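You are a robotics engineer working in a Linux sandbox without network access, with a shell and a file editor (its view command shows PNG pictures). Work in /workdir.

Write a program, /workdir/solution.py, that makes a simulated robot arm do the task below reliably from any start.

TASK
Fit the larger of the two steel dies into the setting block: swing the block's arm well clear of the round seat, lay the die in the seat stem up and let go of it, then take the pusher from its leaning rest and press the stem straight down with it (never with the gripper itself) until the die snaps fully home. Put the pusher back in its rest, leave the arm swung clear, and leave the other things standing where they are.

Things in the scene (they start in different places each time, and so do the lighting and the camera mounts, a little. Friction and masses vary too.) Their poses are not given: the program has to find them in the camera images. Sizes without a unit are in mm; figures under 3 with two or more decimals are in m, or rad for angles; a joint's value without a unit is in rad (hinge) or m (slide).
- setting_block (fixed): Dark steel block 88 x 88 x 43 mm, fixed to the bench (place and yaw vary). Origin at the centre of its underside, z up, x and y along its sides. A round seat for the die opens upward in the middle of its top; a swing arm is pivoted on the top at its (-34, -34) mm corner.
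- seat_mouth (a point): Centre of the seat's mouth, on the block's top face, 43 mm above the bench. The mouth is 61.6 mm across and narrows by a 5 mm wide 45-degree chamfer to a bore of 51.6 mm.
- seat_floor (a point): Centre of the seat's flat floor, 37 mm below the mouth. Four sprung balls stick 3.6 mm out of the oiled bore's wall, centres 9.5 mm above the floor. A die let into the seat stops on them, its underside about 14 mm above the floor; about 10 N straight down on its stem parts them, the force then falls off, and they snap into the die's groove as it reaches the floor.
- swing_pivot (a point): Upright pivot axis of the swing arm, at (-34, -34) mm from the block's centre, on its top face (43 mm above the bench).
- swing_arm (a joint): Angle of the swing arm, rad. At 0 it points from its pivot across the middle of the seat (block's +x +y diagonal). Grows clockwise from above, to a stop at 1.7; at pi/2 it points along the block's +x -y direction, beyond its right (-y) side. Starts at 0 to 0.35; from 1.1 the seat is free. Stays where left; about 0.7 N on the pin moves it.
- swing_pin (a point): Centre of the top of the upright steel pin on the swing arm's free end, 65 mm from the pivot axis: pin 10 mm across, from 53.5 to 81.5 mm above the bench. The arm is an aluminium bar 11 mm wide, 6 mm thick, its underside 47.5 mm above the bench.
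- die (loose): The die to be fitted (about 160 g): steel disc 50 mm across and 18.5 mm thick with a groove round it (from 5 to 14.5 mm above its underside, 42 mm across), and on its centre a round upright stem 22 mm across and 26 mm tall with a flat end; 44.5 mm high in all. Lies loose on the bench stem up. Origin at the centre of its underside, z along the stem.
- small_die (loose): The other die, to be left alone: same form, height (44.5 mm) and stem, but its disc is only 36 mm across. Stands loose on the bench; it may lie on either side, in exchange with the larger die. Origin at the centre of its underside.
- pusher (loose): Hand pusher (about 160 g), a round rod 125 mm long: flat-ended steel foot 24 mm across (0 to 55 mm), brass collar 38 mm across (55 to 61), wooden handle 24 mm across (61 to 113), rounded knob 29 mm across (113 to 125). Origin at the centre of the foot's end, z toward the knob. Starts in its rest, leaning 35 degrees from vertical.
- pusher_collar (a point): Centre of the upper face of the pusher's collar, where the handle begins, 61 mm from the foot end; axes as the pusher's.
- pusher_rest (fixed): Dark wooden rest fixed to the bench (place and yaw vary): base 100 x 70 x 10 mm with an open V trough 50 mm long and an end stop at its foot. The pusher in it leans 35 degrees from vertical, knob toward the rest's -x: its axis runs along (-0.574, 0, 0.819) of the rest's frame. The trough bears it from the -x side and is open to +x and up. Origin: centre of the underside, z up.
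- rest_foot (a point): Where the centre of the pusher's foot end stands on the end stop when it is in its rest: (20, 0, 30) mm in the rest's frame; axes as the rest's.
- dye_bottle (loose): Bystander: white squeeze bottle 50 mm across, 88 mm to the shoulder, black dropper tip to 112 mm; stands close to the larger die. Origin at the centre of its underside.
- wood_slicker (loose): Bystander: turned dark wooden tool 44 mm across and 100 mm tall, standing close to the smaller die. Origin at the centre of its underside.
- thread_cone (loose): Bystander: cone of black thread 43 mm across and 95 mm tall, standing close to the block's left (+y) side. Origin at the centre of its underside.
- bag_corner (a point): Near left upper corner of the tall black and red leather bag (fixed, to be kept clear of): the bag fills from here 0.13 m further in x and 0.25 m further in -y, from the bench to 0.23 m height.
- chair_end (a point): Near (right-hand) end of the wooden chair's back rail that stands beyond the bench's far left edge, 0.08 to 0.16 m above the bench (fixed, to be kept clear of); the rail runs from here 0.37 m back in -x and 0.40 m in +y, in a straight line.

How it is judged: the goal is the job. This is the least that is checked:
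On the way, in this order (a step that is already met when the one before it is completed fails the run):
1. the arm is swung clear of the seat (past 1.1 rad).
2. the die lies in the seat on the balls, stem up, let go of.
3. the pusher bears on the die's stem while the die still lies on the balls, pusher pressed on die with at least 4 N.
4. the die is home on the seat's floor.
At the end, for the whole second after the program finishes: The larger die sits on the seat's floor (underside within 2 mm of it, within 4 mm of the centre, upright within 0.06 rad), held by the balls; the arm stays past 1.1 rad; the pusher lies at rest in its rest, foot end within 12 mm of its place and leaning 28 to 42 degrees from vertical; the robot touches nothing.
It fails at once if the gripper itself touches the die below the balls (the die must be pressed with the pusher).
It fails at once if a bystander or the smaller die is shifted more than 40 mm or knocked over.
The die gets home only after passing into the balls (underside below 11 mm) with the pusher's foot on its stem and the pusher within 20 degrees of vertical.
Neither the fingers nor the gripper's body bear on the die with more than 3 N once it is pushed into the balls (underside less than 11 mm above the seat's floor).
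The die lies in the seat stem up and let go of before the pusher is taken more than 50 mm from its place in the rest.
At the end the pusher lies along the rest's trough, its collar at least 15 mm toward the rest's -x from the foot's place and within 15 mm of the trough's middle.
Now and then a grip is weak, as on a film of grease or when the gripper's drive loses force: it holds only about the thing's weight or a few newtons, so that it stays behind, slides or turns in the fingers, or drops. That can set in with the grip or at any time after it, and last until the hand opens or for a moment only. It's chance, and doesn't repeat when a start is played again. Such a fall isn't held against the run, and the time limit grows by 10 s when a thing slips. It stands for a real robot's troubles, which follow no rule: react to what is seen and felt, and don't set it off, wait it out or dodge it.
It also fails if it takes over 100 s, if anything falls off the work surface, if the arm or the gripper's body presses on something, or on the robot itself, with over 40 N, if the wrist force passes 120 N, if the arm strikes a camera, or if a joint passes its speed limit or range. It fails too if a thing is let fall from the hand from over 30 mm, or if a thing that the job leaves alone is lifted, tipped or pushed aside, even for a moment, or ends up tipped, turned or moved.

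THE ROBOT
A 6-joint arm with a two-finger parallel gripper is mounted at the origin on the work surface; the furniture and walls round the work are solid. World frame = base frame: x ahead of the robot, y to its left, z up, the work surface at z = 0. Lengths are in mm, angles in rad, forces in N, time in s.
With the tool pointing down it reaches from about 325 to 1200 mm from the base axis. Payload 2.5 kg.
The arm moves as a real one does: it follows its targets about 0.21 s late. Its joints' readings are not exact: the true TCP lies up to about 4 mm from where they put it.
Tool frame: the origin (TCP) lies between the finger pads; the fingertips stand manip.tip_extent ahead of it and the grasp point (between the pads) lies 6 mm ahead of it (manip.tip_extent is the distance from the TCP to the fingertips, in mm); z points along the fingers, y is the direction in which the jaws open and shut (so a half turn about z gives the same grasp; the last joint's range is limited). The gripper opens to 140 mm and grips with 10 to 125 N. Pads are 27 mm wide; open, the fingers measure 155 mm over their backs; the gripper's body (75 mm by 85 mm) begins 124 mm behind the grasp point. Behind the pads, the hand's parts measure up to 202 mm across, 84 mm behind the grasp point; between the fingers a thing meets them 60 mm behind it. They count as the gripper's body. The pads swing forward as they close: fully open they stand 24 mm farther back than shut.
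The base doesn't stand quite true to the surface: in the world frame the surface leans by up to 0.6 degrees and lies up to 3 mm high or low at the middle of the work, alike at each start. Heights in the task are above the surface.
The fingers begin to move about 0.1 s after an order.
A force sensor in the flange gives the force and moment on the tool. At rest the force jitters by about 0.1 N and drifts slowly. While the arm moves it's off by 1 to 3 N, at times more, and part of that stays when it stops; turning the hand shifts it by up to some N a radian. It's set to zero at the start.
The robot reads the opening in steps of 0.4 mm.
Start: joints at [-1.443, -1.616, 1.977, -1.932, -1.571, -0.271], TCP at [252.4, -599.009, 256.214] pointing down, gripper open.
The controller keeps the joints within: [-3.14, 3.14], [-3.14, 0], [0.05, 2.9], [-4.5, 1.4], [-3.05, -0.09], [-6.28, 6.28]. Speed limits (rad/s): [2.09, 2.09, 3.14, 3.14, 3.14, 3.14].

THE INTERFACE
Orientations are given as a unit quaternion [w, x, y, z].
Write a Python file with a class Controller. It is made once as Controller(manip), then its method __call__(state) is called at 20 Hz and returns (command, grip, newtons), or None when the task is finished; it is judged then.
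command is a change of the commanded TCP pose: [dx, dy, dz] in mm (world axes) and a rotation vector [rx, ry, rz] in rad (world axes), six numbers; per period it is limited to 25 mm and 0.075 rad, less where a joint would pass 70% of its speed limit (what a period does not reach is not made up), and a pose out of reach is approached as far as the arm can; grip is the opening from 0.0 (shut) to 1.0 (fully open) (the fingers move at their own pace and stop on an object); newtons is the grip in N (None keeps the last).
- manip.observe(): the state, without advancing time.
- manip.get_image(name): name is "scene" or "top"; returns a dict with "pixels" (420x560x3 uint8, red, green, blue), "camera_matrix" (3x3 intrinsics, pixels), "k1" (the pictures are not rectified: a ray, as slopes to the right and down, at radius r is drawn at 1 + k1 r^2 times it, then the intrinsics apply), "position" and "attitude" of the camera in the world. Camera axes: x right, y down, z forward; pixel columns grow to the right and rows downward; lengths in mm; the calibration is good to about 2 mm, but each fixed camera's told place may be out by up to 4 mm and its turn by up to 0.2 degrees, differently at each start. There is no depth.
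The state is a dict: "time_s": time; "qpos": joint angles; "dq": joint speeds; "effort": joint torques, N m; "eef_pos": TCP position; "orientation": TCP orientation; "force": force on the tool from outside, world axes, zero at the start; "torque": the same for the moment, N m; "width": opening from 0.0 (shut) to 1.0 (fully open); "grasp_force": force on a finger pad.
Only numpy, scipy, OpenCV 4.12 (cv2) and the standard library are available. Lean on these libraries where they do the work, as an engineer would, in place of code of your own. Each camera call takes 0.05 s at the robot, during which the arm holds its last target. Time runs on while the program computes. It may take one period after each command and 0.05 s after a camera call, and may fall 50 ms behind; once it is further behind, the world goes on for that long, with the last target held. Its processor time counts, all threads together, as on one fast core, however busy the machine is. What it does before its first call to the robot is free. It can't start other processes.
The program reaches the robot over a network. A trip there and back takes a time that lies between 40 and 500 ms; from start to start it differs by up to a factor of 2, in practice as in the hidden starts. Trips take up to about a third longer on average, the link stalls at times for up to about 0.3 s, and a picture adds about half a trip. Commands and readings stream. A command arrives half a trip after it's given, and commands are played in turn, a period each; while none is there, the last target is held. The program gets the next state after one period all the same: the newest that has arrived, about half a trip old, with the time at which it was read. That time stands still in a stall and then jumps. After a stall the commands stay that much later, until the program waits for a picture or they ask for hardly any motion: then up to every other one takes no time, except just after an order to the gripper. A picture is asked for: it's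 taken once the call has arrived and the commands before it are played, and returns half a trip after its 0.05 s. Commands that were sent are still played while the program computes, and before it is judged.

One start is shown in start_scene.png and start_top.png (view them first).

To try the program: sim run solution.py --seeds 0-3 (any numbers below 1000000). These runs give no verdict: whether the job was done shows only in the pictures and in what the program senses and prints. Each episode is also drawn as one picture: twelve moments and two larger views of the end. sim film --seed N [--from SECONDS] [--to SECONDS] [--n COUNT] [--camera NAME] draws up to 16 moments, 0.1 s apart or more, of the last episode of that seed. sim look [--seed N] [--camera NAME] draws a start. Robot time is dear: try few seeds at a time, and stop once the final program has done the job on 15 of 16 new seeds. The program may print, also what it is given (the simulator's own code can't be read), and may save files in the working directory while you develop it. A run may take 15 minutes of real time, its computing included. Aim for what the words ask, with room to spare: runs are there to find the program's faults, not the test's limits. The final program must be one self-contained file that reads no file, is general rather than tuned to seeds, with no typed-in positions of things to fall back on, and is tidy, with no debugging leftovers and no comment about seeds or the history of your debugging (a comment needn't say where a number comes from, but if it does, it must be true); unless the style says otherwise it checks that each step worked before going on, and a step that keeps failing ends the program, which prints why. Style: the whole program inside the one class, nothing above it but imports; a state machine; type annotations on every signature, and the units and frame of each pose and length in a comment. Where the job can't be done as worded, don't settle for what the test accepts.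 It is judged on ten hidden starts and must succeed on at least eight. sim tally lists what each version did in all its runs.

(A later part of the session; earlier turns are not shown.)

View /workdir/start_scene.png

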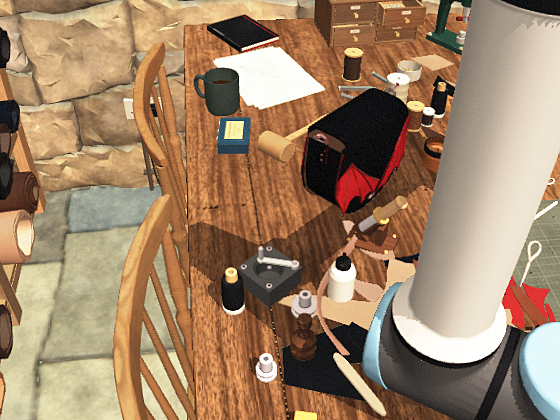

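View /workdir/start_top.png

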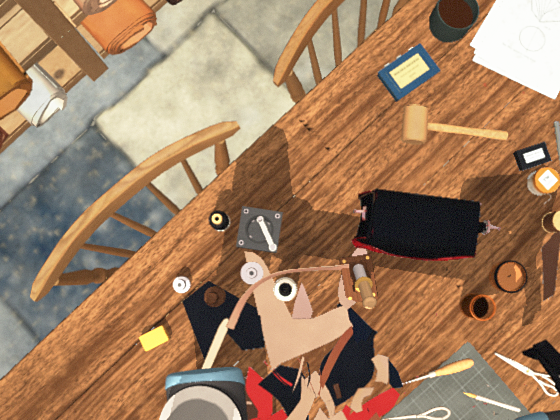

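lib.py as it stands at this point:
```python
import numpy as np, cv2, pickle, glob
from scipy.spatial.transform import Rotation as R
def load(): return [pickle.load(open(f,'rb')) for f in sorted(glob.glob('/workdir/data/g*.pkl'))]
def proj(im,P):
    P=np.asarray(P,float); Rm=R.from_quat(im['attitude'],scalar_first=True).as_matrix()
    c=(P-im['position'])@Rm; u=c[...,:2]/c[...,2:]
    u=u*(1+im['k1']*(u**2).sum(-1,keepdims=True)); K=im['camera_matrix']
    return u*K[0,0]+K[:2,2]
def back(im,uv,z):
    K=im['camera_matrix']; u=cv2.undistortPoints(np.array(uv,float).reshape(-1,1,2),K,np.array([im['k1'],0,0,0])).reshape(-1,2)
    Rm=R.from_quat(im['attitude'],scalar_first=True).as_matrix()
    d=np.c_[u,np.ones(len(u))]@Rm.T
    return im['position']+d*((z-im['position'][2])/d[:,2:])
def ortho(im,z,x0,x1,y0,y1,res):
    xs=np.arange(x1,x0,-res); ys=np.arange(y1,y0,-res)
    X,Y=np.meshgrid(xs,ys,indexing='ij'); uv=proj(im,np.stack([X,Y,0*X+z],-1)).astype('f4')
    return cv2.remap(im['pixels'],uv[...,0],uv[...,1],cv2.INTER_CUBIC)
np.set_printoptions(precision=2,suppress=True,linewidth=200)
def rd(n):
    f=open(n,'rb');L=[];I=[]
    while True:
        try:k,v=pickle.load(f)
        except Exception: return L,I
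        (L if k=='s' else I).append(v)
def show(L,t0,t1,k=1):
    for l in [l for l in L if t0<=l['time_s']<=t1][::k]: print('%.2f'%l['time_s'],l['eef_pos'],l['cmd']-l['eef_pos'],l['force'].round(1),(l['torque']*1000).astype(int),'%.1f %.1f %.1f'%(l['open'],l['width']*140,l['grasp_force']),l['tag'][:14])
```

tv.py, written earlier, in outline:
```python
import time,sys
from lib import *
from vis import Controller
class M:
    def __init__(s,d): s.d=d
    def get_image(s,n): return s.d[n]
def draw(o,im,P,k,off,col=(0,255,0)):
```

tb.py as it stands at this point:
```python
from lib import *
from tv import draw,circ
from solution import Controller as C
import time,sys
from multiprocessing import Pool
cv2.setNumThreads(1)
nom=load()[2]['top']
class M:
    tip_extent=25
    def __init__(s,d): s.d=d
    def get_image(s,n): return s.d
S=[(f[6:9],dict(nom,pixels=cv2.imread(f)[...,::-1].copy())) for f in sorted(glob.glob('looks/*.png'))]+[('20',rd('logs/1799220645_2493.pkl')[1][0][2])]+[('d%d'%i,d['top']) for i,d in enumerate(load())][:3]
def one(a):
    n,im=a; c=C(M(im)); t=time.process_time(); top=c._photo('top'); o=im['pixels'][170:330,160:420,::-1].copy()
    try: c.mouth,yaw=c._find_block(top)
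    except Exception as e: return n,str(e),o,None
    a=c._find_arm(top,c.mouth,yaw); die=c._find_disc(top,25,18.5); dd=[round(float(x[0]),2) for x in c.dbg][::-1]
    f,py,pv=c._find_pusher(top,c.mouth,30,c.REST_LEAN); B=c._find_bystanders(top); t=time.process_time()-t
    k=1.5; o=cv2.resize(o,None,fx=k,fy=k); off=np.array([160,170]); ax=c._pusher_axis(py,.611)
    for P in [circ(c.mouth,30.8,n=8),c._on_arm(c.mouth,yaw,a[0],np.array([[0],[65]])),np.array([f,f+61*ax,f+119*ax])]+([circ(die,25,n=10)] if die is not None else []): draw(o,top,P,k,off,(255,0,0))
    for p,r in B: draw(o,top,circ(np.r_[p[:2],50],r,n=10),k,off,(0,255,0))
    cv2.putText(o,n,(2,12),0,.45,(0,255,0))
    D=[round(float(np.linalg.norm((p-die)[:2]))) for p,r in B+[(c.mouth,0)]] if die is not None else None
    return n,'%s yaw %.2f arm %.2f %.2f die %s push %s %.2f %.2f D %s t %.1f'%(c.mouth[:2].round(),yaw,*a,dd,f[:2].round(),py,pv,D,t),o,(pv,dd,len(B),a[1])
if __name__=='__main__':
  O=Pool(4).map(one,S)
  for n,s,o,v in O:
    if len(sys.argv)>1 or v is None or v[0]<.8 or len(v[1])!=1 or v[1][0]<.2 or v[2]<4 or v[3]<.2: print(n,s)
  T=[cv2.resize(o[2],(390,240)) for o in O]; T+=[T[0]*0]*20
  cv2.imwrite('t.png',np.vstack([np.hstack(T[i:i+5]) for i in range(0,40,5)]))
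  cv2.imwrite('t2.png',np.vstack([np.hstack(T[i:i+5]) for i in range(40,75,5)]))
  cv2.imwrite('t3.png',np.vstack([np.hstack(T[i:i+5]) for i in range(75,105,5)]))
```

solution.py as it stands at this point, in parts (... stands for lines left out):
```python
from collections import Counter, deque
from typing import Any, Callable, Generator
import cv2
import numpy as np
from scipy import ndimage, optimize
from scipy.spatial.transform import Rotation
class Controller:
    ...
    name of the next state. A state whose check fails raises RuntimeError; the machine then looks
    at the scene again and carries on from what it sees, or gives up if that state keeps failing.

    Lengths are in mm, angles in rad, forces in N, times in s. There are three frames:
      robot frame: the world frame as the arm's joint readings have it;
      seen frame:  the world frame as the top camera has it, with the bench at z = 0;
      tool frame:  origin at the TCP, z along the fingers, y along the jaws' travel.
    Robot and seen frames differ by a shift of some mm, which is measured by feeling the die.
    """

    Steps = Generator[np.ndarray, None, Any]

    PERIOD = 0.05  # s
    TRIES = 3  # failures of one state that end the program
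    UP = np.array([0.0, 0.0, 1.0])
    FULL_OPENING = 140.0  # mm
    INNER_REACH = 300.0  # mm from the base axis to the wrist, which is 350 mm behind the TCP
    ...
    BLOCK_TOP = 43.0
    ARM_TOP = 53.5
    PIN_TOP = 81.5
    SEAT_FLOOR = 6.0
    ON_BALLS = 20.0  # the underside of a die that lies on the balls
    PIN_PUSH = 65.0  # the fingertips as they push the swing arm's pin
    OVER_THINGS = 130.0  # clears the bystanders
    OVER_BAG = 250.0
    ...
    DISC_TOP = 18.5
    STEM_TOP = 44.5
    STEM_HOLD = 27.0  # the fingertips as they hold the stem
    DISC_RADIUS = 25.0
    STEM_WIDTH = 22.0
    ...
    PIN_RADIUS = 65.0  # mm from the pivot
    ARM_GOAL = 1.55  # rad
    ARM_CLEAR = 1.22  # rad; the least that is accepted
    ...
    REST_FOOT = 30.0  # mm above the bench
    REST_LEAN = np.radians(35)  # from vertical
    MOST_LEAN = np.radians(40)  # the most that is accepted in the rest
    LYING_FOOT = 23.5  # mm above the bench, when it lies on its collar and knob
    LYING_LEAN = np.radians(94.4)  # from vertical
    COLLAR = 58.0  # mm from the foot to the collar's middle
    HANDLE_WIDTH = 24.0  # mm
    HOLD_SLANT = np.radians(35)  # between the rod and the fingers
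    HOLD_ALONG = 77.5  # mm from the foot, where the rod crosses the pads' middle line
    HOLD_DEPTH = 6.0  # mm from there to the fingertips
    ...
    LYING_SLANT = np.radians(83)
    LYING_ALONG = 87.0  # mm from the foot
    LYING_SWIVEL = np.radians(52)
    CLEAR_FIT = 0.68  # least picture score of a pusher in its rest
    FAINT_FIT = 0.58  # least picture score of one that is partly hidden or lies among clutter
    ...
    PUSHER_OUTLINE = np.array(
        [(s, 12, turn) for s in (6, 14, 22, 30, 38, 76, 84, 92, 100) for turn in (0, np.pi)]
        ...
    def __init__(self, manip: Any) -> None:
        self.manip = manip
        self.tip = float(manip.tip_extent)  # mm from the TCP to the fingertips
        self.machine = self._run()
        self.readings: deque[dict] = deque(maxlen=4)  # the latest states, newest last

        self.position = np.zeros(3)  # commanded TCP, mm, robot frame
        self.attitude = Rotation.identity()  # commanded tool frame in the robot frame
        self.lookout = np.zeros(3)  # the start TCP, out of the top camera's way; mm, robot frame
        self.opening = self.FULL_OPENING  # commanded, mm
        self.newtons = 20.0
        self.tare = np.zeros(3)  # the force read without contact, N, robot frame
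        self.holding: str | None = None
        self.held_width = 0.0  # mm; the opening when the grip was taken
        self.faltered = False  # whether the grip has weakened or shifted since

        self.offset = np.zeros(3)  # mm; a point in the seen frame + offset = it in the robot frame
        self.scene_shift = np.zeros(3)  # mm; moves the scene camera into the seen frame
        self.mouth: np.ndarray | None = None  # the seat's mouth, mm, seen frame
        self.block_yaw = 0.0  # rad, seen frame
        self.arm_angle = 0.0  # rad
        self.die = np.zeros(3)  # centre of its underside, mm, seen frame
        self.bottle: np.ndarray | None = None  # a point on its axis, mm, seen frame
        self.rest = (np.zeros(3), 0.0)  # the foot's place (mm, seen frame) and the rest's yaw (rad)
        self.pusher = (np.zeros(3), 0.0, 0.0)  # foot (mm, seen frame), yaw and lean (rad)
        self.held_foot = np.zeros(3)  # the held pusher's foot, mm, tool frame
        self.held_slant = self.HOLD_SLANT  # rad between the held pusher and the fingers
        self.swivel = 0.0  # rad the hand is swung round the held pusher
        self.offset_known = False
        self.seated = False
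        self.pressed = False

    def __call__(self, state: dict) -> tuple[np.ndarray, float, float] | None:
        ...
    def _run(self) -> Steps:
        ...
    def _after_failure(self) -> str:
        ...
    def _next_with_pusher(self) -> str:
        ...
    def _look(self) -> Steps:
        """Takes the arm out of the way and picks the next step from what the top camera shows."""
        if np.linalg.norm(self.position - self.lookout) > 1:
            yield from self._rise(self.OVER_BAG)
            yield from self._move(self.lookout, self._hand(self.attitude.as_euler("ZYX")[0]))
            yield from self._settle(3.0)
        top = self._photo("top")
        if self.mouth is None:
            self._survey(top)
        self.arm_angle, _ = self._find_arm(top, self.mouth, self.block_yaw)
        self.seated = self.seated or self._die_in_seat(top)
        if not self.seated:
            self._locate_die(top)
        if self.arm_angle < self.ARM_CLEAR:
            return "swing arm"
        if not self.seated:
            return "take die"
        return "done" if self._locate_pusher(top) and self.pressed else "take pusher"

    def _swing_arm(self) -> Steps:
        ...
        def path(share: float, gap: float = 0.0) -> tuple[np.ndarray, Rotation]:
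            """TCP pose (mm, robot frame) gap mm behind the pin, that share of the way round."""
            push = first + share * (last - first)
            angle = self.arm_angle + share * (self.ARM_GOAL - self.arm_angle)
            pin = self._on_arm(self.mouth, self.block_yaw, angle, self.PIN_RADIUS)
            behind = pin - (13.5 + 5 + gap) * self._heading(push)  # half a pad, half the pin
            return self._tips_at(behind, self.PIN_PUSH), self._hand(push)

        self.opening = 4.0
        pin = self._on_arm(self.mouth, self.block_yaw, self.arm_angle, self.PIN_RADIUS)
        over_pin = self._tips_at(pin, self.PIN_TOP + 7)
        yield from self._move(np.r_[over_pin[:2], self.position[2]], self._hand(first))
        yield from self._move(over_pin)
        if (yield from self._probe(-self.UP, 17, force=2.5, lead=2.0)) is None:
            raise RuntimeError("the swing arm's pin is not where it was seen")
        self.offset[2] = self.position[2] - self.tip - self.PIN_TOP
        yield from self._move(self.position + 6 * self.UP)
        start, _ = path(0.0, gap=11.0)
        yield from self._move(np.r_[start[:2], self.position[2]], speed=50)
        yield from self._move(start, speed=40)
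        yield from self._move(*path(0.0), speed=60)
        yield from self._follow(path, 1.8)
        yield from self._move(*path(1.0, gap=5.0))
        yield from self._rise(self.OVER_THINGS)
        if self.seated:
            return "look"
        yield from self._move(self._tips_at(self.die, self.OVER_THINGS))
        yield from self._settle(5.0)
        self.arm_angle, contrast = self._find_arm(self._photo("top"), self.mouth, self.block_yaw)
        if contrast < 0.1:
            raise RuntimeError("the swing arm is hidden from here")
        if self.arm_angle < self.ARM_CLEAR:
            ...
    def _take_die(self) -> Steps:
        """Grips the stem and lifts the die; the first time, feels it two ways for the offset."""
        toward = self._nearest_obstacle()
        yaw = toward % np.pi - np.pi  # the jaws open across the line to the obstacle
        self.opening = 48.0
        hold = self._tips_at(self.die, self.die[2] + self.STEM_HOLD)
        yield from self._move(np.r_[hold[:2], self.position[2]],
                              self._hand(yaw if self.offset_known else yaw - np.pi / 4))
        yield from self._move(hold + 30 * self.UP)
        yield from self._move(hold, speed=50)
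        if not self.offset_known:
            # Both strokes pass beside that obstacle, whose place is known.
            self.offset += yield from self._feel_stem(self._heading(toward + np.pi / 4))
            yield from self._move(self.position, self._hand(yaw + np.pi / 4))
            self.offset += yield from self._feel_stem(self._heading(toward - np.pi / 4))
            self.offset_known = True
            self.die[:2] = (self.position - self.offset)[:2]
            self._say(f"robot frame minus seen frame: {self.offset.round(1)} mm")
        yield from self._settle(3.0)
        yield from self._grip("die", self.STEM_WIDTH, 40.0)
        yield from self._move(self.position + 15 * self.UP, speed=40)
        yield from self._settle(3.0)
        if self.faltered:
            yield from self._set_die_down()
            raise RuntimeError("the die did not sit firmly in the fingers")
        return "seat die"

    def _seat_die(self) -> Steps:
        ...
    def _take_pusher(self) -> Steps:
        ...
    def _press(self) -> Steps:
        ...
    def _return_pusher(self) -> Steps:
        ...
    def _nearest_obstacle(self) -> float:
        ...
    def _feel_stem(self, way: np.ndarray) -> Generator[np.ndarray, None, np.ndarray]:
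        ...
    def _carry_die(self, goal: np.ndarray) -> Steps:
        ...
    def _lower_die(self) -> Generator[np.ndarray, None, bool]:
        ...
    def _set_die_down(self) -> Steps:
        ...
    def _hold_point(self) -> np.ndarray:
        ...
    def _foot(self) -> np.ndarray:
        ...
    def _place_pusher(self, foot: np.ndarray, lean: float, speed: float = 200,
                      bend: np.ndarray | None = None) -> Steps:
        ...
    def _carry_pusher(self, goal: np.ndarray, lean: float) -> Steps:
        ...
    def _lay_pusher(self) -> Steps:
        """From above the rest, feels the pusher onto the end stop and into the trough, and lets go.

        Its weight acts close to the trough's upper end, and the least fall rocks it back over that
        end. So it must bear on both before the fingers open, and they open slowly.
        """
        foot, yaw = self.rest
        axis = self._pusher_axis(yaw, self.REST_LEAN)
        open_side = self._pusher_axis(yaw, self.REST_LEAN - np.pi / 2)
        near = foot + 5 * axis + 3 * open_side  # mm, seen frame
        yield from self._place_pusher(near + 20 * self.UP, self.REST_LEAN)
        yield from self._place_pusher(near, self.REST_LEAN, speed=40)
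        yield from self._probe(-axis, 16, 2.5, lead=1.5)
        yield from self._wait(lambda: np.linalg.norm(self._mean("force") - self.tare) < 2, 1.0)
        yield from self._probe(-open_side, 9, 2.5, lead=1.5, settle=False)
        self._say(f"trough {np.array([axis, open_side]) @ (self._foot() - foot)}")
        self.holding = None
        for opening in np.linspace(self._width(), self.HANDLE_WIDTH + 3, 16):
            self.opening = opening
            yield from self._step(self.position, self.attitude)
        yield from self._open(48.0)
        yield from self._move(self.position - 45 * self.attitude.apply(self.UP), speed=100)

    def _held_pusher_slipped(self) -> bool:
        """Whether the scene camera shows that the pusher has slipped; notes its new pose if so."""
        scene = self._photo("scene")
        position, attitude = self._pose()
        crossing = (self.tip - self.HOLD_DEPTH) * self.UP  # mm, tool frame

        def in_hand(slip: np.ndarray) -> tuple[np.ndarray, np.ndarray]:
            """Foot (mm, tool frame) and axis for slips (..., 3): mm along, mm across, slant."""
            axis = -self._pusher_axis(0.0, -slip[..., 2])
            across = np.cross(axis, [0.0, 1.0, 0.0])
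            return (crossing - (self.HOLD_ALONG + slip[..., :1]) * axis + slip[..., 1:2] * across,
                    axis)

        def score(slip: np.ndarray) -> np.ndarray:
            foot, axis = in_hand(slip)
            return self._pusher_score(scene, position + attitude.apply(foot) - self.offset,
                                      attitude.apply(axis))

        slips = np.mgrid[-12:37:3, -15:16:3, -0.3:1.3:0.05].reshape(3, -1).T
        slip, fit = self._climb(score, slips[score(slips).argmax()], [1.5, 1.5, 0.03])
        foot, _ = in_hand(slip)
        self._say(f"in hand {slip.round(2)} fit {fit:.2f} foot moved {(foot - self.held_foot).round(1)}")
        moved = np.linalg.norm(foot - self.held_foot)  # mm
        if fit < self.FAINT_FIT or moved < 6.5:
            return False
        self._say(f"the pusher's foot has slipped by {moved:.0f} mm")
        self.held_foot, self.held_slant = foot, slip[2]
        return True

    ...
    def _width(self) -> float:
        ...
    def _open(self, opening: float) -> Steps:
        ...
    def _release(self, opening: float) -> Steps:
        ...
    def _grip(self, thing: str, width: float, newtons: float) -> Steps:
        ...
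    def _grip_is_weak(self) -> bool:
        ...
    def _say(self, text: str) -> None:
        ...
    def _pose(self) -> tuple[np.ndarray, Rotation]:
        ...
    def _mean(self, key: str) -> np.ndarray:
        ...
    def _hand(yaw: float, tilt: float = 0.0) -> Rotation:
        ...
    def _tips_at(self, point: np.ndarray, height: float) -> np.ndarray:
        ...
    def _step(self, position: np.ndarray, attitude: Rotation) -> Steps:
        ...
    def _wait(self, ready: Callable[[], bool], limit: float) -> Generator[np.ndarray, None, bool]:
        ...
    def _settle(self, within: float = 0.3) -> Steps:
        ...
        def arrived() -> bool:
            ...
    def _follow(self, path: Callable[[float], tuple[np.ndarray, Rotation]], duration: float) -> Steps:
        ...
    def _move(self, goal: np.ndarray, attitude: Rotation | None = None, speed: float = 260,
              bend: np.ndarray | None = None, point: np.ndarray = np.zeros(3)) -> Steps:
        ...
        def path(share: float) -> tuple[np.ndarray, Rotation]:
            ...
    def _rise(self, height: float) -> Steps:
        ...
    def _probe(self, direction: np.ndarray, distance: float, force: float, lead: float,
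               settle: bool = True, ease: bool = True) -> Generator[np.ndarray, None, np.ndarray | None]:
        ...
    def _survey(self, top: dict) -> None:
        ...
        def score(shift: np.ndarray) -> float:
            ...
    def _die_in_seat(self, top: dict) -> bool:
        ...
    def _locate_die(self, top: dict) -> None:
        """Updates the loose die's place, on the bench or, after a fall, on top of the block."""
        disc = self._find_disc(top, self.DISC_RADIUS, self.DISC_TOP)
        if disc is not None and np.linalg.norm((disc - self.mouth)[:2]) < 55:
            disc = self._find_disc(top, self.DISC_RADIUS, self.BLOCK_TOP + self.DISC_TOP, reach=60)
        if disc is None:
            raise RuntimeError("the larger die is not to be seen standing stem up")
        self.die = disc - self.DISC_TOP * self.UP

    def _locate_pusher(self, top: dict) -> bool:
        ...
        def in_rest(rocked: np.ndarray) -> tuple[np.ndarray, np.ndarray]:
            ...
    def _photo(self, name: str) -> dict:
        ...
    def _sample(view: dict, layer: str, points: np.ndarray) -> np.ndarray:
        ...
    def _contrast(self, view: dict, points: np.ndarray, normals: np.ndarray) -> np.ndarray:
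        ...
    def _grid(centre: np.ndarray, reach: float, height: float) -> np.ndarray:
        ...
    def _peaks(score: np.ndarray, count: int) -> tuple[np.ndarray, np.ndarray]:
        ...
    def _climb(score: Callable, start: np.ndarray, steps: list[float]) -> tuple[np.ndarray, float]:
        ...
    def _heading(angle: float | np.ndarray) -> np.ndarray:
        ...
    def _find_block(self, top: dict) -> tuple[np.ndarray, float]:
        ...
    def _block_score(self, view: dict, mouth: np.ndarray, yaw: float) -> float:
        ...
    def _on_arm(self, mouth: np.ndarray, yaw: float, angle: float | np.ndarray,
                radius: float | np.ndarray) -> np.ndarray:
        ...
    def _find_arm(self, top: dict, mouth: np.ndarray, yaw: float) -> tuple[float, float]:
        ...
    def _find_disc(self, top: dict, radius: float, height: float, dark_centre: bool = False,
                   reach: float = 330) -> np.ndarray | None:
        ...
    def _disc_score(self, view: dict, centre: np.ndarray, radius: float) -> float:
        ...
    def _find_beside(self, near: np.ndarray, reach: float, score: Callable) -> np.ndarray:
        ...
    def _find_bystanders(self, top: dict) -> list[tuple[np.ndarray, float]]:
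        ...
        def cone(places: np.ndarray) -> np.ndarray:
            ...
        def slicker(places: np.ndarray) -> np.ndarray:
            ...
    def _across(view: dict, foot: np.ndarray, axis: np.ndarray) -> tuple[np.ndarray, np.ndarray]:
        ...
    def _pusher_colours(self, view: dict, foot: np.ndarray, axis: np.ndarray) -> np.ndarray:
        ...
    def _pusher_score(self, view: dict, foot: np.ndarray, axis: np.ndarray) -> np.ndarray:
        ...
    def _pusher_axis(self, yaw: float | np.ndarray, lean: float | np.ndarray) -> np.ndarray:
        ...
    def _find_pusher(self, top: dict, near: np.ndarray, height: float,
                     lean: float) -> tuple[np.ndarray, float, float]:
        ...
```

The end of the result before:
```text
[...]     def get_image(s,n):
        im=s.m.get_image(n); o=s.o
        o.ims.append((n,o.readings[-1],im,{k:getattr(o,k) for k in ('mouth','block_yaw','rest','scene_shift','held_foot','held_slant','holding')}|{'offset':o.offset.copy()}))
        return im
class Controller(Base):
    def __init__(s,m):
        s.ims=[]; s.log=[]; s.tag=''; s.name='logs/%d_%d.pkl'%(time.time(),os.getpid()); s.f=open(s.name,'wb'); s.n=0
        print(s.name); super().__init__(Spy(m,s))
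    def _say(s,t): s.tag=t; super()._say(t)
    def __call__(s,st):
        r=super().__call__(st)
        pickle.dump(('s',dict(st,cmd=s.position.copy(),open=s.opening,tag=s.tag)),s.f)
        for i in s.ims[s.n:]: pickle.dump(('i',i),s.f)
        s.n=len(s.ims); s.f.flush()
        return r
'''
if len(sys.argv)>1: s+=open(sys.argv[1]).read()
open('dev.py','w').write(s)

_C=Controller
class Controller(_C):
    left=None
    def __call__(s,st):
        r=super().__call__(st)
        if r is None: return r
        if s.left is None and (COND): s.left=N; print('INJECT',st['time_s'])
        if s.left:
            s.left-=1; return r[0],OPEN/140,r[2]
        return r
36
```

```bash
cd /workdir && cp solution.py v3.py && cat > e.py <<'EOF'
exec(open('ed.py').read())
rep("""which is measured by feeling the die.
""","""which is measured by touch: its height
    and one level part on the swing arm's pin, the other level part on the die's stem.
""")
rep("""        self.bottle: np.ndarray | None = None  # a point on its axis, mm, seen frame
""","""        self.pushed_to: float | None = None  # the pushed pin along the block's -y, mm, robot frame
        self.obstacles = np.zeros((0, 3))  # round things near the die: x, y, radius; mm, seen frame
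""")
between("""        self.arm_angle, _ = self._find_arm(top, self.mouth, self.block_yaw)
""","""        if self.arm_angle < self.ARM_CLEAR:
            return "swing arm\"""","""        self._locate_arm(top)
        self.seated = self.seated or self._locate_die(top)
""")
between("""        yield from self._follow(path, 1.8)
""","""        if self.arm_angle < self.ARM_CLEAR:
            raise""","""        yield from self._follow(path, 1.8)
        yield from self._settle(0.5)
        self.pushed_to = self._pose()[0] @ self._heading(last) + self.PIN_AHEAD
        yield from self._move(*path(1.0, gap=5.0))
        yield from self._rise(self.OVER_THINGS)
        if self.seated:
            return "look"
        yield from self._move(self._tips_at(self.die, self.OVER_THINGS))
        yield from self._settle(5.0)
        self._locate_arm(self._photo("top"))
""")
rep("""pin - (13.5 + 5 + gap) * self._heading(push)  # half a pad, half the pin""","""pin - (self.PIN_AHEAD + gap) * self._heading(push)""")
rep("""    ARM_GOAL = 1.55""","""    PIN_AHEAD = 18.5  # mm from the TCP to the pushed pin's axis: half a pad and half the pin
    ARM_GOAL = 1.55""")
between('''        """Grips the stem and lifts the die;''','''        yield from self._settle(3.0)
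        yield from self._grip("die"''','''        """Grips the stem and lifts the die; the first time, feels the stem for the offset."""
        bearing = self._clearest_bearing()
        self.opening = 48.0
        hold = self._tips_at(self.die, self.die[2] + self.STEM_HOLD)
        yield from self._move(np.r_[hold[:2], self.position[2]], self._hand(bearing % np.pi - np.pi / 2
              - np.pi * (bearing % np.pi > self.block_yaw + np.pi / 2)))
        yield from self._move(hold + 30 * self.UP)
        yield from self._move(hold, speed=50)
        if not self.offset_known:
            way, unknown = self._heading(bearing), self._heading(self.block_yaw)
            self.offset += (yield from self._feel_stem(way)) / (way @ unknown) * unknown
            self.offset_known = True
            self._say(f"robot frame minus seen frame: {self.offset.round(1)} mm")
            yield from self._move(self._tips_at(self.die, self.die[2] + self.STEM_HOLD))
''')
rep('''        bearing = self._clearest_bearing()
''','''        turn, way = self._clearest_way()
''')
rep('''self._hand(bearing % np.pi - np.pi / 2
              - np.pi * (bearing % np.pi > self.block_yaw + np.pi / 2)))''','''
                              self._hand(self.block_yaw - np.pi / 2 + turn))''')
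rep("self.position[2]], \n","self.position[2]],\n")
rep('''            way, unknown = self._heading(bearing), self._heading(self.block_yaw)
''','''            unknown = self._heading(self.block_yaw)  # the pin has given the other two axes
''')
between('''    def _nearest_obstacle''','''        yield from self._settle()
        start = self.position
        gap''','''    def _clearest_way(self) -> tuple[float, np.ndarray]:
        """The jaws' axis that has most room round the die, with the feeling stroke included.

        Returns its turn from the block's x axis (rad) and the stroke's direction (seen frame).
        """
        turns = np.tile(np.linspace(-1, 1, 19), 2) * (np.pi / 2 if self.offset_known else np.pi / 4)
        ways = self._heading(self.block_yaw + turns + np.repeat([0, np.pi], 19))
        fingers = self.die + np.linspace(-40, 54, 20)[:, None, None] * ways  # mm, seen frame
        room = spatial.distance.cdist(fingers[..., :2].reshape(-1, 2), self.obstacles[:, :2])
        room = (room - self.obstacles[:, 2]).reshape(20, len(ways), -1).min(axis=(0, 2))  # mm
        best = np.argmax(np.minimum(room, 40) - abs(turns))
        return turns[best], ways[best]

    def _feel_stem(self, way: np.ndarray) -> Generator[np.ndarray, None, float]:
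        """How far (mm) the stem stands off the open jaws' centre along way (robot frame).

        The hand slides along way, the jaws' axis, until the trailing pad feels the stem.
        """
''')
rep('''                yield from self._settle(0.5)
                yield from self._move(self.position - gap * way)
                return ((untouched + reached) / 2 - gap) * way
''','''                return (untouched + reached) / 2 - gap
''')
rep("from scipy import ndimage, optimize","from scipy import ndimage, optimize, spatial")
rep('''        self._say(f"trough {np.array([axis, open_side]) @ (self._foot() - foot)}")
''','')
rep('''        self._say(f"in hand {slip.round(2)} fit {fit:.2f} foot moved {(foot - self.held_foot).round(1)}")
''','')
rep('''        self.bottle = self._find_disc(top, 25.0, 75.0, dark_centre=True)
''','')
between('''    def _die_in_seat''','''    def _locate_pusher''','''    def _locate_arm(self, top: dict) -> None:
        """Updates the swing arm's angle and, after a push, the offset along that push."""
        angle, contrast = self._find_arm(top, self.mouth, self.block_yaw)
        if contrast < 0.1:
            raise RuntimeError("the swing arm is not to be seen")

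        def edges(angles: np.ndarray) -> float:
            bar = self._on_arm(self.mouth, self.block_yaw, angles[0], np.linspace(20, 60, 16)[:, None])
            sides = np.c_[[-1, 1]][:, None] * self._heading(self.block_yaw - np.pi / 4 - angles[0])
            inside, outside = (self._sample(top, "pale", bar + k * sides) for k in (4, 7))
            return np.tanh(2 * (inside - outside)).mean()

        self.arm_angle = self._climb(edges, np.array([angle]), [0.02])[0][0]
        if self.pushed_to is not None and not self.offset_known and self.arm_angle > self.ARM_CLEAR:
            way = self._heading(self.block_yaw - np.pi / 2)
            pin = self._on_arm(self.mouth, self.block_yaw, self.arm_angle, self.PIN_RADIUS)
            self.offset += (self.pushed_to - (pin + self.offset) @ way) * way
        self.pushed_to = None

    def _die_in_seat(self, top: dict) -> bool:
        """Whether the seat, which is otherwise darker than the block's top, shows brighter."""
        spokes = self._heading(np.arange(36) * np.pi / 18)
        seat = np.median(self._sample(top, "white", self.mouth - 8 * self.UP + 19 * spokes))
        return seat > 1.08 * np.median(self._sample(top, "white", self.mouth + 37 * spokes))

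    def _locate_die(self, top: dict) -> bool:
        """Updates the die's place and what stands round it; returns whether it lies in the seat."""
        disc = self._find_disc(top, self.DISC_RADIUS, self.DISC_TOP)
        if disc is None:
            if self._die_in_seat(top):
                return True
            raise RuntimeError("the larger die is not to be seen standing stem up")
        self.die = disc - self.DISC_TOP * self.UP
        self.obstacles = self._find_obstacles(top)
        return False

''')
between('''    def _find_disc''','''    def _disc_score''','''    def _find_disc(self, top: dict, radius: float, height: float,
                   dark_centre: bool = False) -> np.ndarray | None:
        """Centre (mm, seen frame) of a pale disc of radius at height (mm), off the block."""
        grid = self._grid(self.mouth, 370, height)
        distance = 2 * np.hypot(*np.mgrid[-17:18, -17:18])
        face = (distance < radius) & (distance > (15 if dark_centre else -1))
        rows, columns = self._peaks(cv2.matchTemplate(
            self._sample(top, "pale", grid), face.astype(np.float32), cv2.TM_CCOEFF_NORMED), 12)
        spokes = self._heading(np.arange(36) * np.pi / 18)
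        found = []
        for start in grid[rows + 17, columns + 17]:
            inside, outside, core = (self._sample(top, "pale", start + ring * spokes)
                                     for ring in (radius - 3.5, radius + 4, 7))
            rim = np.quantile(inside - outside, 0.3)
            if (rim > 0.25 and np.median(inside) > 0.45
                    and np.linalg.norm((start - self.mouth)[:2]) > 55
                    and (np.median(core) < 0.6 * np.median(inside)) == dark_centre):
                found.append((rim, *start[:2]))
        if not found:
            return None
        centre, _ = self._climb(lambda p: self._disc_score(top, np.r_[p, height], radius),
                                np.array(max(found)[1:]), [1, 1])
        return np.r_[centre, height]

''')
between('''    def _find_beside''','''    @staticmethod
    def _across''','''    def _find_cone(self, top: dict) -> np.ndarray:
        """The thread cone, black round a light core, beside the block; mm, seen frame."""
        places = self._grid(self.mouth, 130, 0.0)[::2, ::2].reshape(-1, 3)
        places = places[np.linalg.norm((places - self.mouth)[:, :2], axis=1) > 55]
        spokes = self._heading(np.arange(16) * np.pi / 8)
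        thread = self._sample(top, "dark", places[:, None] + 80 * self.UP + 15 * spokes)
        core = self._sample(top, "dark", places[:, None] + 95 * self.UP + 7 * spokes)
        return places[np.argmax(np.quantile(thread, 0.25, axis=-1) - core.mean(axis=-1))]

    def _find_obstacles(self, top: dict) -> np.ndarray:
        """Circles that cover what stands near the die: rows of x, y, radius; mm, seen frame."""
        corners = self.mouth + 44 * self._heading(self.block_yaw + np.pi / 4 + np.pi / 2 * np.arange(4))
        pin = self._on_arm(self.mouth, self.block_yaw, self.ARM_GOAL, self.PIN_RADIUS)
        things = [(self.mouth, 44), *((corner, 16) for corner in corners), (pin, 6),
                  (self._find_cone(top), 22), (self._find_disc(top, 25.0, 75.0, dark_centre=True), 25)]
        small_die = self._find_disc(top, 18.0, self.DISC_TOP)
        if small_die is not None:
            # The dark slicker hardly shows, so all the places where it may stand count as taken.
            ring = small_die + self.SLICKER_AWAY * self._heading(np.arange(36) * np.pi / 18)
            things += [(small_die, 18), *((place, 22) for place in ring
                                          if np.linalg.norm((place - self.die)[:2]) > 55)]
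        return np.array([(*place[:2], radius) for place, radius in things if place is not None])

''')
rep('''        view["rosewood"] = (red - green) / (red + 0.1)
''','')
rep('''    STEM_WIDTH = 22.0
''','''    STEM_WIDTH = 22.0
    SLICKER_AWAY = 82.0  # about how far the slicker stands from the smaller die
''')
save()
EOF
python3 e.py && cat > tb.py <<'EOF'
from lib import *
from tv import draw,circ
from solution import Controller as C
import time,sys
from multiprocessing import Pool
cv2.setNumThreads(1)
nom=load()[2]['top']
class M:
    tip_extent=25
    def __init__(s,d): s.d=d
    def get_image(s,n): return s.d
S=[(f[6:9],dict(nom,pixels=cv2.imread(f)[...,::-1].copy())) for f in sorted(glob.glob('looks/*.png'))]+[('20',rd('logs/1799220645_2493.pkl')[1][0][2])]+[('d%d'%i,d['top']) for i,d in enumerate(load())][:3]
def one(a):
    n,im=a; c=C(M(im)); t=time.process_time(); top=c._photo('top'); o=im['pixels'][170:330,160:420,::-1].copy()
    c.mouth,c.block_yaw=c._find_block(top); yaw=c.block_yaw
    c._locate_arm(top); c._locate_die(top); turn,way=c._clearest_way()
    sp=C._heading(np.arange(36)*np.pi/18); seat=np.median(c._sample(top,'white',c.mouth-8*c.UP+19*sp)); face=np.median(c._sample(top,'white',c.mouth+37*sp)); dw=np.median(c._sample(top,'white',c.die+18.5*c.UP+19*sp))
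    F=c.die+np.linspace(-40,54,20)[:,None]*way; room=(np.linalg.norm(F[:,None,:2]-c.obstacles[:,:2],axis=-1)-c.obstacles[:,2]).min(0)
    k=2; o=cv2.resize(o,None,fx=k,fy=k,interpolation=cv2.INTER_CUBIC); off=np.array([160,170])
    for x,y,r in c.obstacles[:9]: draw(o,top,circ(np.r_[x,y,40],r,n=8),k,off,(0,255,0))
    s=np.cross(way,c.UP)*13.5; D=c.die+40*c.UP
    draw(o,top,np.vstack([D+np.linspace(-40,54,12)[:,None]*way+e*s for e in(-1,1)]),k,off,(255,0,255))
    cv2.putText(o,n+' %.0f'%room.min(),(2,12),0,.45,(0,255,0))
    cone=R.from_euler('z',-yaw).apply(np.r_[c.obstacles[6,:2],43]-c.mouth)[:2]
    return n,o,(room.min(),room[:9].min(),len(c.obstacles),turn,seat/face,dw/face,c.arm_angle,c._find_arm(top,c.mouth,yaw)[1],*cone,yaw)
if __name__=='__main__':
  O=sorted(Pool(4).map(one,S),key=lambda o:o[2][0])
  V=np.array([o[2] for o in O]); print(np.quantile(V,[0,.05,.5,.95,1],axis=0))
  for o in O[:12]: print(o[0],np.array(o[2]))
  T=[o[1] for o in O]
  cv2.imwrite('t.png',np.vstack([np.hstack(T[i:i+3]) for i in range(0,12,3)]))
EOF
python3 tb.py
```

View /workdir/t.png

```text
[[ 16.05  16.05  42.    -0.79   0.59   1.22  -0.     0.19 -31.15  74.59  -0.27]
 [ 26.44  26.44  44.    -0.73   0.73   1.28   0.03   0.3  -29.02  77.43  -0.24]
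 [ 46.75  47.77  45.     0.     0.99   1.62   0.2    0.43 -10.44  82.99  -0.04]
 [ 59.38  61.13  45.     0.61   1.02   1.89   0.33   0.54   6.49  89.9    0.19]
 [ 63.62  63.62  45.     0.79   1.05   2.49   0.38   0.63   9.91  91.35   0.23]]
182 [ 16.05  16.05  45.    -0.79   0.99   1.86   0.28   0.43 -27.86  83.33  -0.12]
136 [ 21.84  21.84  45.    -0.79   1.02   1.36   0.32   0.31 -24.18  83.71  -0.12]
184 [23.04 23.04 45.    0.61  0.95  1.69  0.29  0.5   0.97 78.22  0.09]
113 [24.51 24.51 45.    0.35  1.01  1.26  0.19  0.21  9.73 86.03 -0.  ]
150 [26.25 26.25 45.   -0.79  0.94  1.48  0.27  0.39  5.51 79.05 -0.11]
171 [ 26.33  26.33  45.     0.79   0.99   1.7    0.31   0.48 -23.42  79.82  -0.12]
132 [ 27.12  27.12  45.    -0.79   0.94   2.49   0.31   0.5  -23.07  85.72   0.13]
146 [ 28.5   52.24  42.     0.09   0.9    1.77   0.32   0.54 -29.08  87.97  -0.08]
162 [30.46 30.46 45.    0.79  0.77  1.71  0.01  0.53  6.67 77.74  0.11]
109 [30.98 32.22 44.    0.26  1.01  1.66  0.22  0.39 -4.85 86.07 -0.13]
195 [31.86 50.49 43.    0.09  1.    1.62  0.18  0.37 -8.95 86.12  0.01]
196 [ 32.4   39.02  43.     0.09   0.74   1.38  -0.     0.38 -18.88  82.97   0.19]
```

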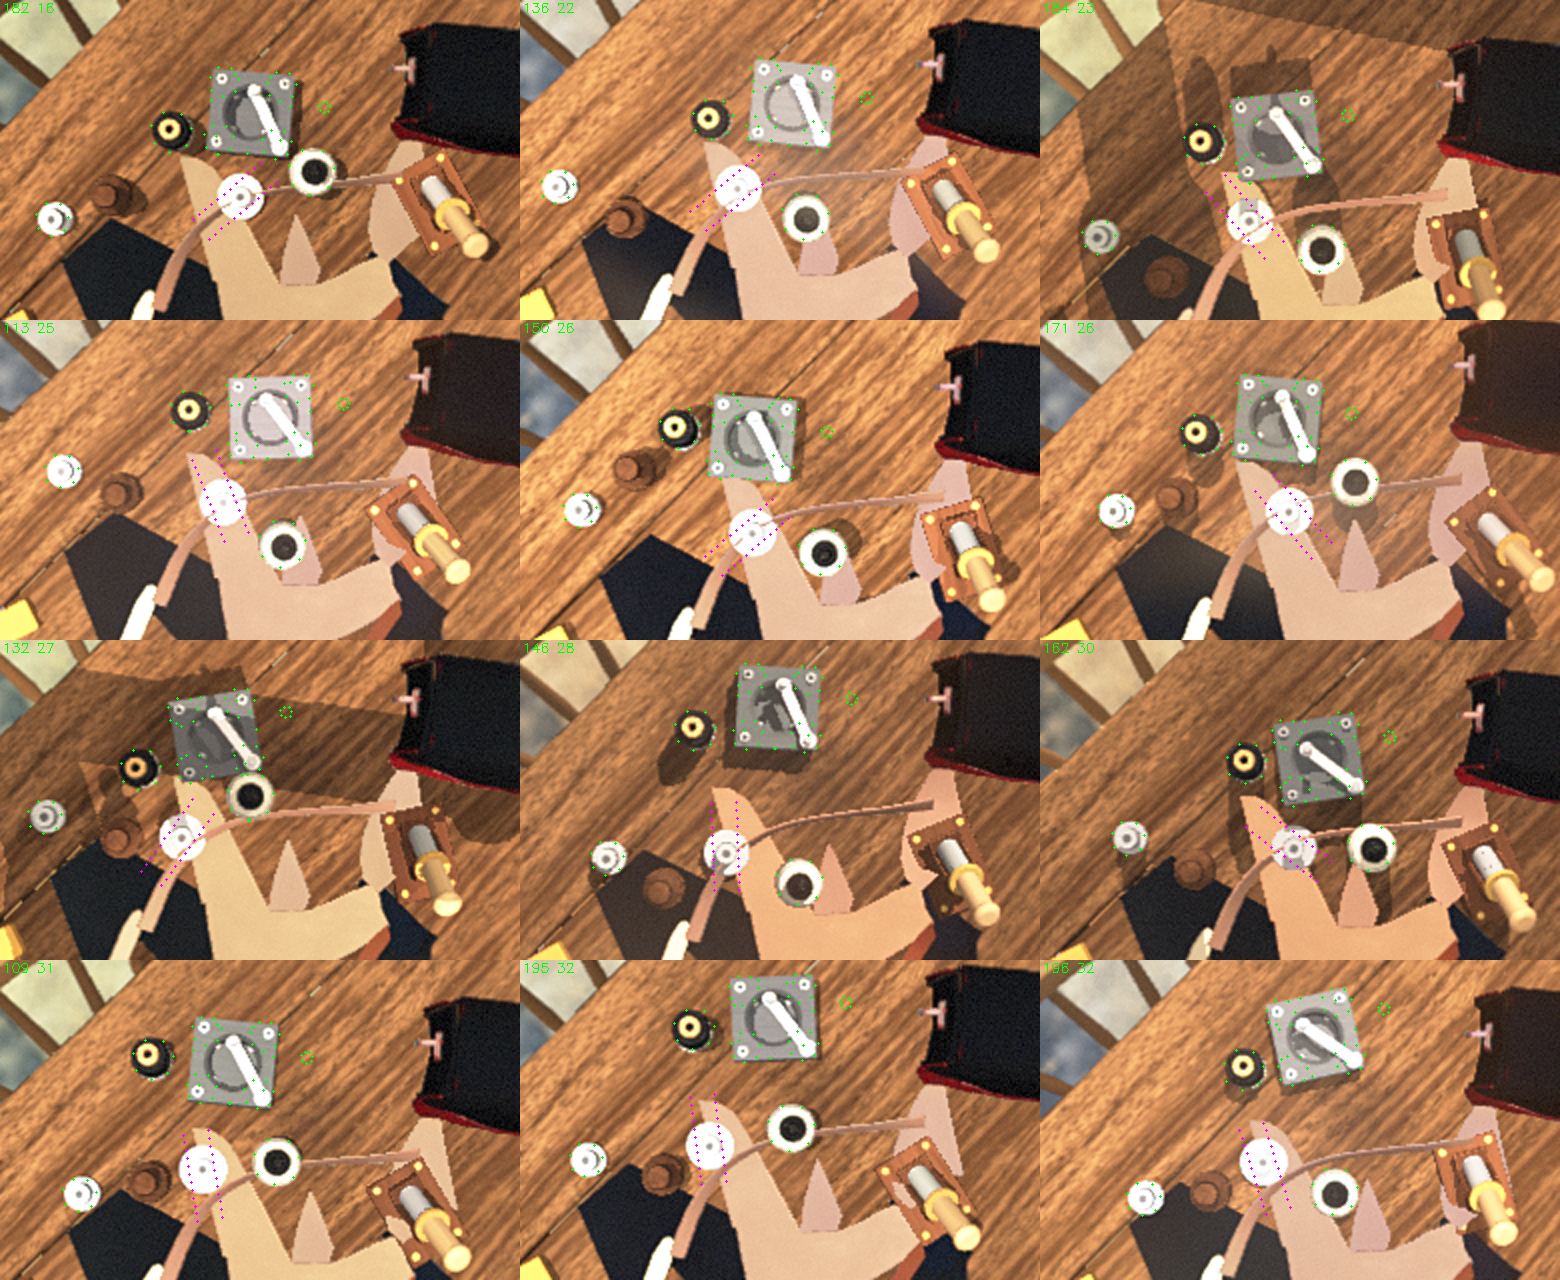

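```bash
cd /workdir && sed -i 's/seat > 1.08 \*/seat > 1.12 */' solution.py && cat th.py tl.py; cat > tp.py <<'EOF'
from tb import *
def mk(kind):
    class D(C):
        def _photo(s,n):
            v=super()._photo(n)
            if kind:
                rgb=cv2.GaussianBlur(v['pixels'].astype('f4')/255,(0,0),.6)
                g=cv2.GaussianBlur(rgb.max(2),(0,0),6)
                v['colour'][...,:3]=.7*rgb*np.clip(kind/(g+.05),1,2.5)[...,None]
            return v
    return D
def one(a):
    n,im=a; o=[]
    for kind in (0,.7):
        c=mk(kind)(M(im)); top=c._photo('top'); c.mouth,yaw=c._find_block(top); c._say=lambda t:None
        f,py,pv=c._find_pusher(top,c.mouth,30,c.REST_LEAN); c.rest=(f,py); c.CLEAR_FIT=0; c._locate_pusher(top)
        top['steel']=top['steel'].copy(); uv=proj(top,f+40*c._pusher_axis(py,.6)); cv2.circle(top['steel'],tuple(uv.astype(int)),35,0,-1)
        o+=[pv,c._find_pusher(top,c.mouth,30,c.REST_LEAN)[2],np.degrees(c.pusher[2]),np.linalg.norm(c.pusher[0]-f),*f[:2],py]
    return o
if __name__=='__main__':
    V=np.array(Pool(4).map(one,S)); print(np.quantile(V,[0,.05,.5,.95,1],axis=0))
    for i in np.argsort(V[:,0])[:6]: print(S[i][0],V[i])
    print(np.quantile(V[:,4:7]-V[:,11:],[0,.05,.5,.95,1],axis=0))
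EOF
python3 tp.py
```

```text
from lib import *
import importlib,sys,solution
from solution import Controller as C
class M:
    tip_extent=25
    def get_image(s,n): return s.im
def views():
  for n in sorted(glob.glob('logs/*.pkl')):
    for nm,st,im,k in rd(n)[1]:
      if nm=='scene' and k['holding']=='pusher': yield n,st,im,k
V=list(views())
def ev(C):
  out=[]
  for n,st,im,k in V:
    m=M(); m.im=im; c=C(m); c.scene_shift=k['scene_shift']; scene=c._photo('scene'); at=R.from_quat(st['orientation'],scalar_first=True)
    def ih(s):
        axis=-c._pusher_axis(0.0,-s[...,2]); ac=np.cross(axis,[0,1.,0]); return 19*c.UP-(77.5+s[...,:1])*axis+s[...,1:2]*ac,axis
    def sc(s):
        f,a=ih(s); return c._pusher_score(scene,st['eef_pos']+at.apply(f)-k['offset'],at.apply(a))
    S=np.mgrid[-12:37:3,-12:13:3,-0.3:1.3:0.05].reshape(3,-1).T; v=sc(S)
    s,fit=c._climb(sc,S[v.argmax()],[1.5,1.5,.03]); far=np.linalg.norm(ih(S)[0]-ih(s)[0],axis=1)>12
    out.append((fit,v[far].max(),*s))
  out=np.array(out); print(out.T); print('min margin',(out[:,0]-out[:,1]).min())
ev(C)
class D(C):
    def _photo(s,n):
        v=super()._photo(n); rgb=v['rgb']; v['rgb']=np.dstack([rgb*.7,2.5*(rgb[...,2]-rgb[...,0])/(rgb.sum(-1)+.3)]); 
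        r,g,b=cv2.split(rgb); h=rgb.max(-1); v['brass']=.25+.75*v['brass']; return v
ev(D)
from lib import *
from solution import Controller as C
class M:
    tip_extent=25
    def get_image(s,n): return s.d[n]
def fit(c,top,rest):
    foot,yaw=rest; col=foot+58*c._pusher_axis(yaw,c.REST_LEAN)
    def sc(p):
        a=c._pusher_axis(yaw+p[...,2],p[...,3]); return c._pusher_score(top,col+p[...,:3]*[1,1,0]-58*a,a)
    G=np.mgrid[-9:10:3,-9:10:3,-.1:.11:.1,.5:1.15:.05].reshape(4,-1).T
    return c._climb(sc,G[sc(G).argmax()],[1.5,1.5,.04,.03])
for n in sorted(glob.glob('logs/*')):
  L,I=rd(n); T=[i for i in I if i[0]=='top']; rest=T[-1][3]['rest']; o=''
  for _,st,im,k in T:
    if st['eef_pos'][1]>-550: continue
    m=M(); m.d={'top':im}; c=C(m); p,f=fit(c,c._photo('top'),rest); o+=' | %4.1f %4.1f %5.2f %4.1f f%.2f'%(*p[:3],np.degrees(p[3]),f)
  print(n[-8:-4],o)
for n in ('1799218738_1966','1799219001_2007','1799218225_1756'):
  L,I=rd('logs/'+n+'.pkl'); _,st,im,k=[i for i in I if i[0]=='top'][-1]
  m=M(); m.d={'top':im,'scene':[i for i in I if i[0]=='scene'][-1][2]}; c=C(m); c.scene_shift=k['scene_shift']; top=c._photo('top'); sc=c._photo('scene')
  f=c._find_pusher(top,k['mouth'],12,c.LYING_LEAN); col=f[0]+58*c._pusher_axis(f[1],c.LYING_LEAN)
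  print([(d,round(float(c._climb(lambda p:sum(c._pusher_score(v,np.r_[p[:2],19]-58*c._pusher_axis(p[2],np.radians(d)),c._pusher_axis(p[2],np.radians(d))) for v in (top,sc)),np.r_[col[:2],f[1]],[2,2,.04])[1]),2)) for d in (78,82.7,88,94,99)])
[[   0.57    0.47   33.61    0.05  383.83 -321.88    0.12    0.59    0.48   33.46    0.07  383.88 -321.83    0.13]
 [   0.78    0.49   34.43    0.13  390.49 -312.42    0.17    0.77    0.49   34.38    0.14  390.49 -312.43    0.17]
 [   0.92    0.55   35.83    0.93  425.   -274.63    0.37    0.92    0.56   35.78    0.9   425.   -274.61    0.38]
 [   0.96    0.58   37.78    2.97  455.75 -238.94    0.58    0.96    0.61   37.66    2.7   455.76 -238.95    0.58]
 [   0.98    0.61   38.54    3.26  467.8  -231.11    0.63    0.99    0.63   38.38    3.15  467.81 -231.08    0.63]]
20 [   0.57    0.52   37.89    2.7   434.74 -302.67    0.17    0.59    0.53   37.84    2.66  434.8  -302.61    0.17]
187 [   0.66    0.48   37.87    2.66  412.17 -285.56    0.4     0.68    0.49   37.68    2.57  411.93 -285.43    0.4 ]
183 [   0.74    0.57   36.78    1.68  419.71 -303.46    0.32    0.74    0.58   36.46    1.52  419.63 -303.56    0.32]
171 [   0.75    0.56   35.73    0.84  422.16 -299.72    0.61    0.75    0.56   35.74    0.84  422.16 -299.72    0.61]
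140 [   0.78    0.56   37.66    2.94  416.76 -245.6     0.27    0.77    0.57   37.69    2.92  416.7  -245.67    0.27]
199 [   0.78    0.58   38.54    3.21  408.88 -241.71    0.5     0.78    0.58   38.38    3.15  408.9  -241.9     0.49]
[[-0.37 -0.29 -0.01]
 [-0.11 -0.19 -0.01]
 [ 0.    0.    0.  ]
 [ 0.2   0.21  0.01]
 [ 0.34  0.47  0.01]]
```

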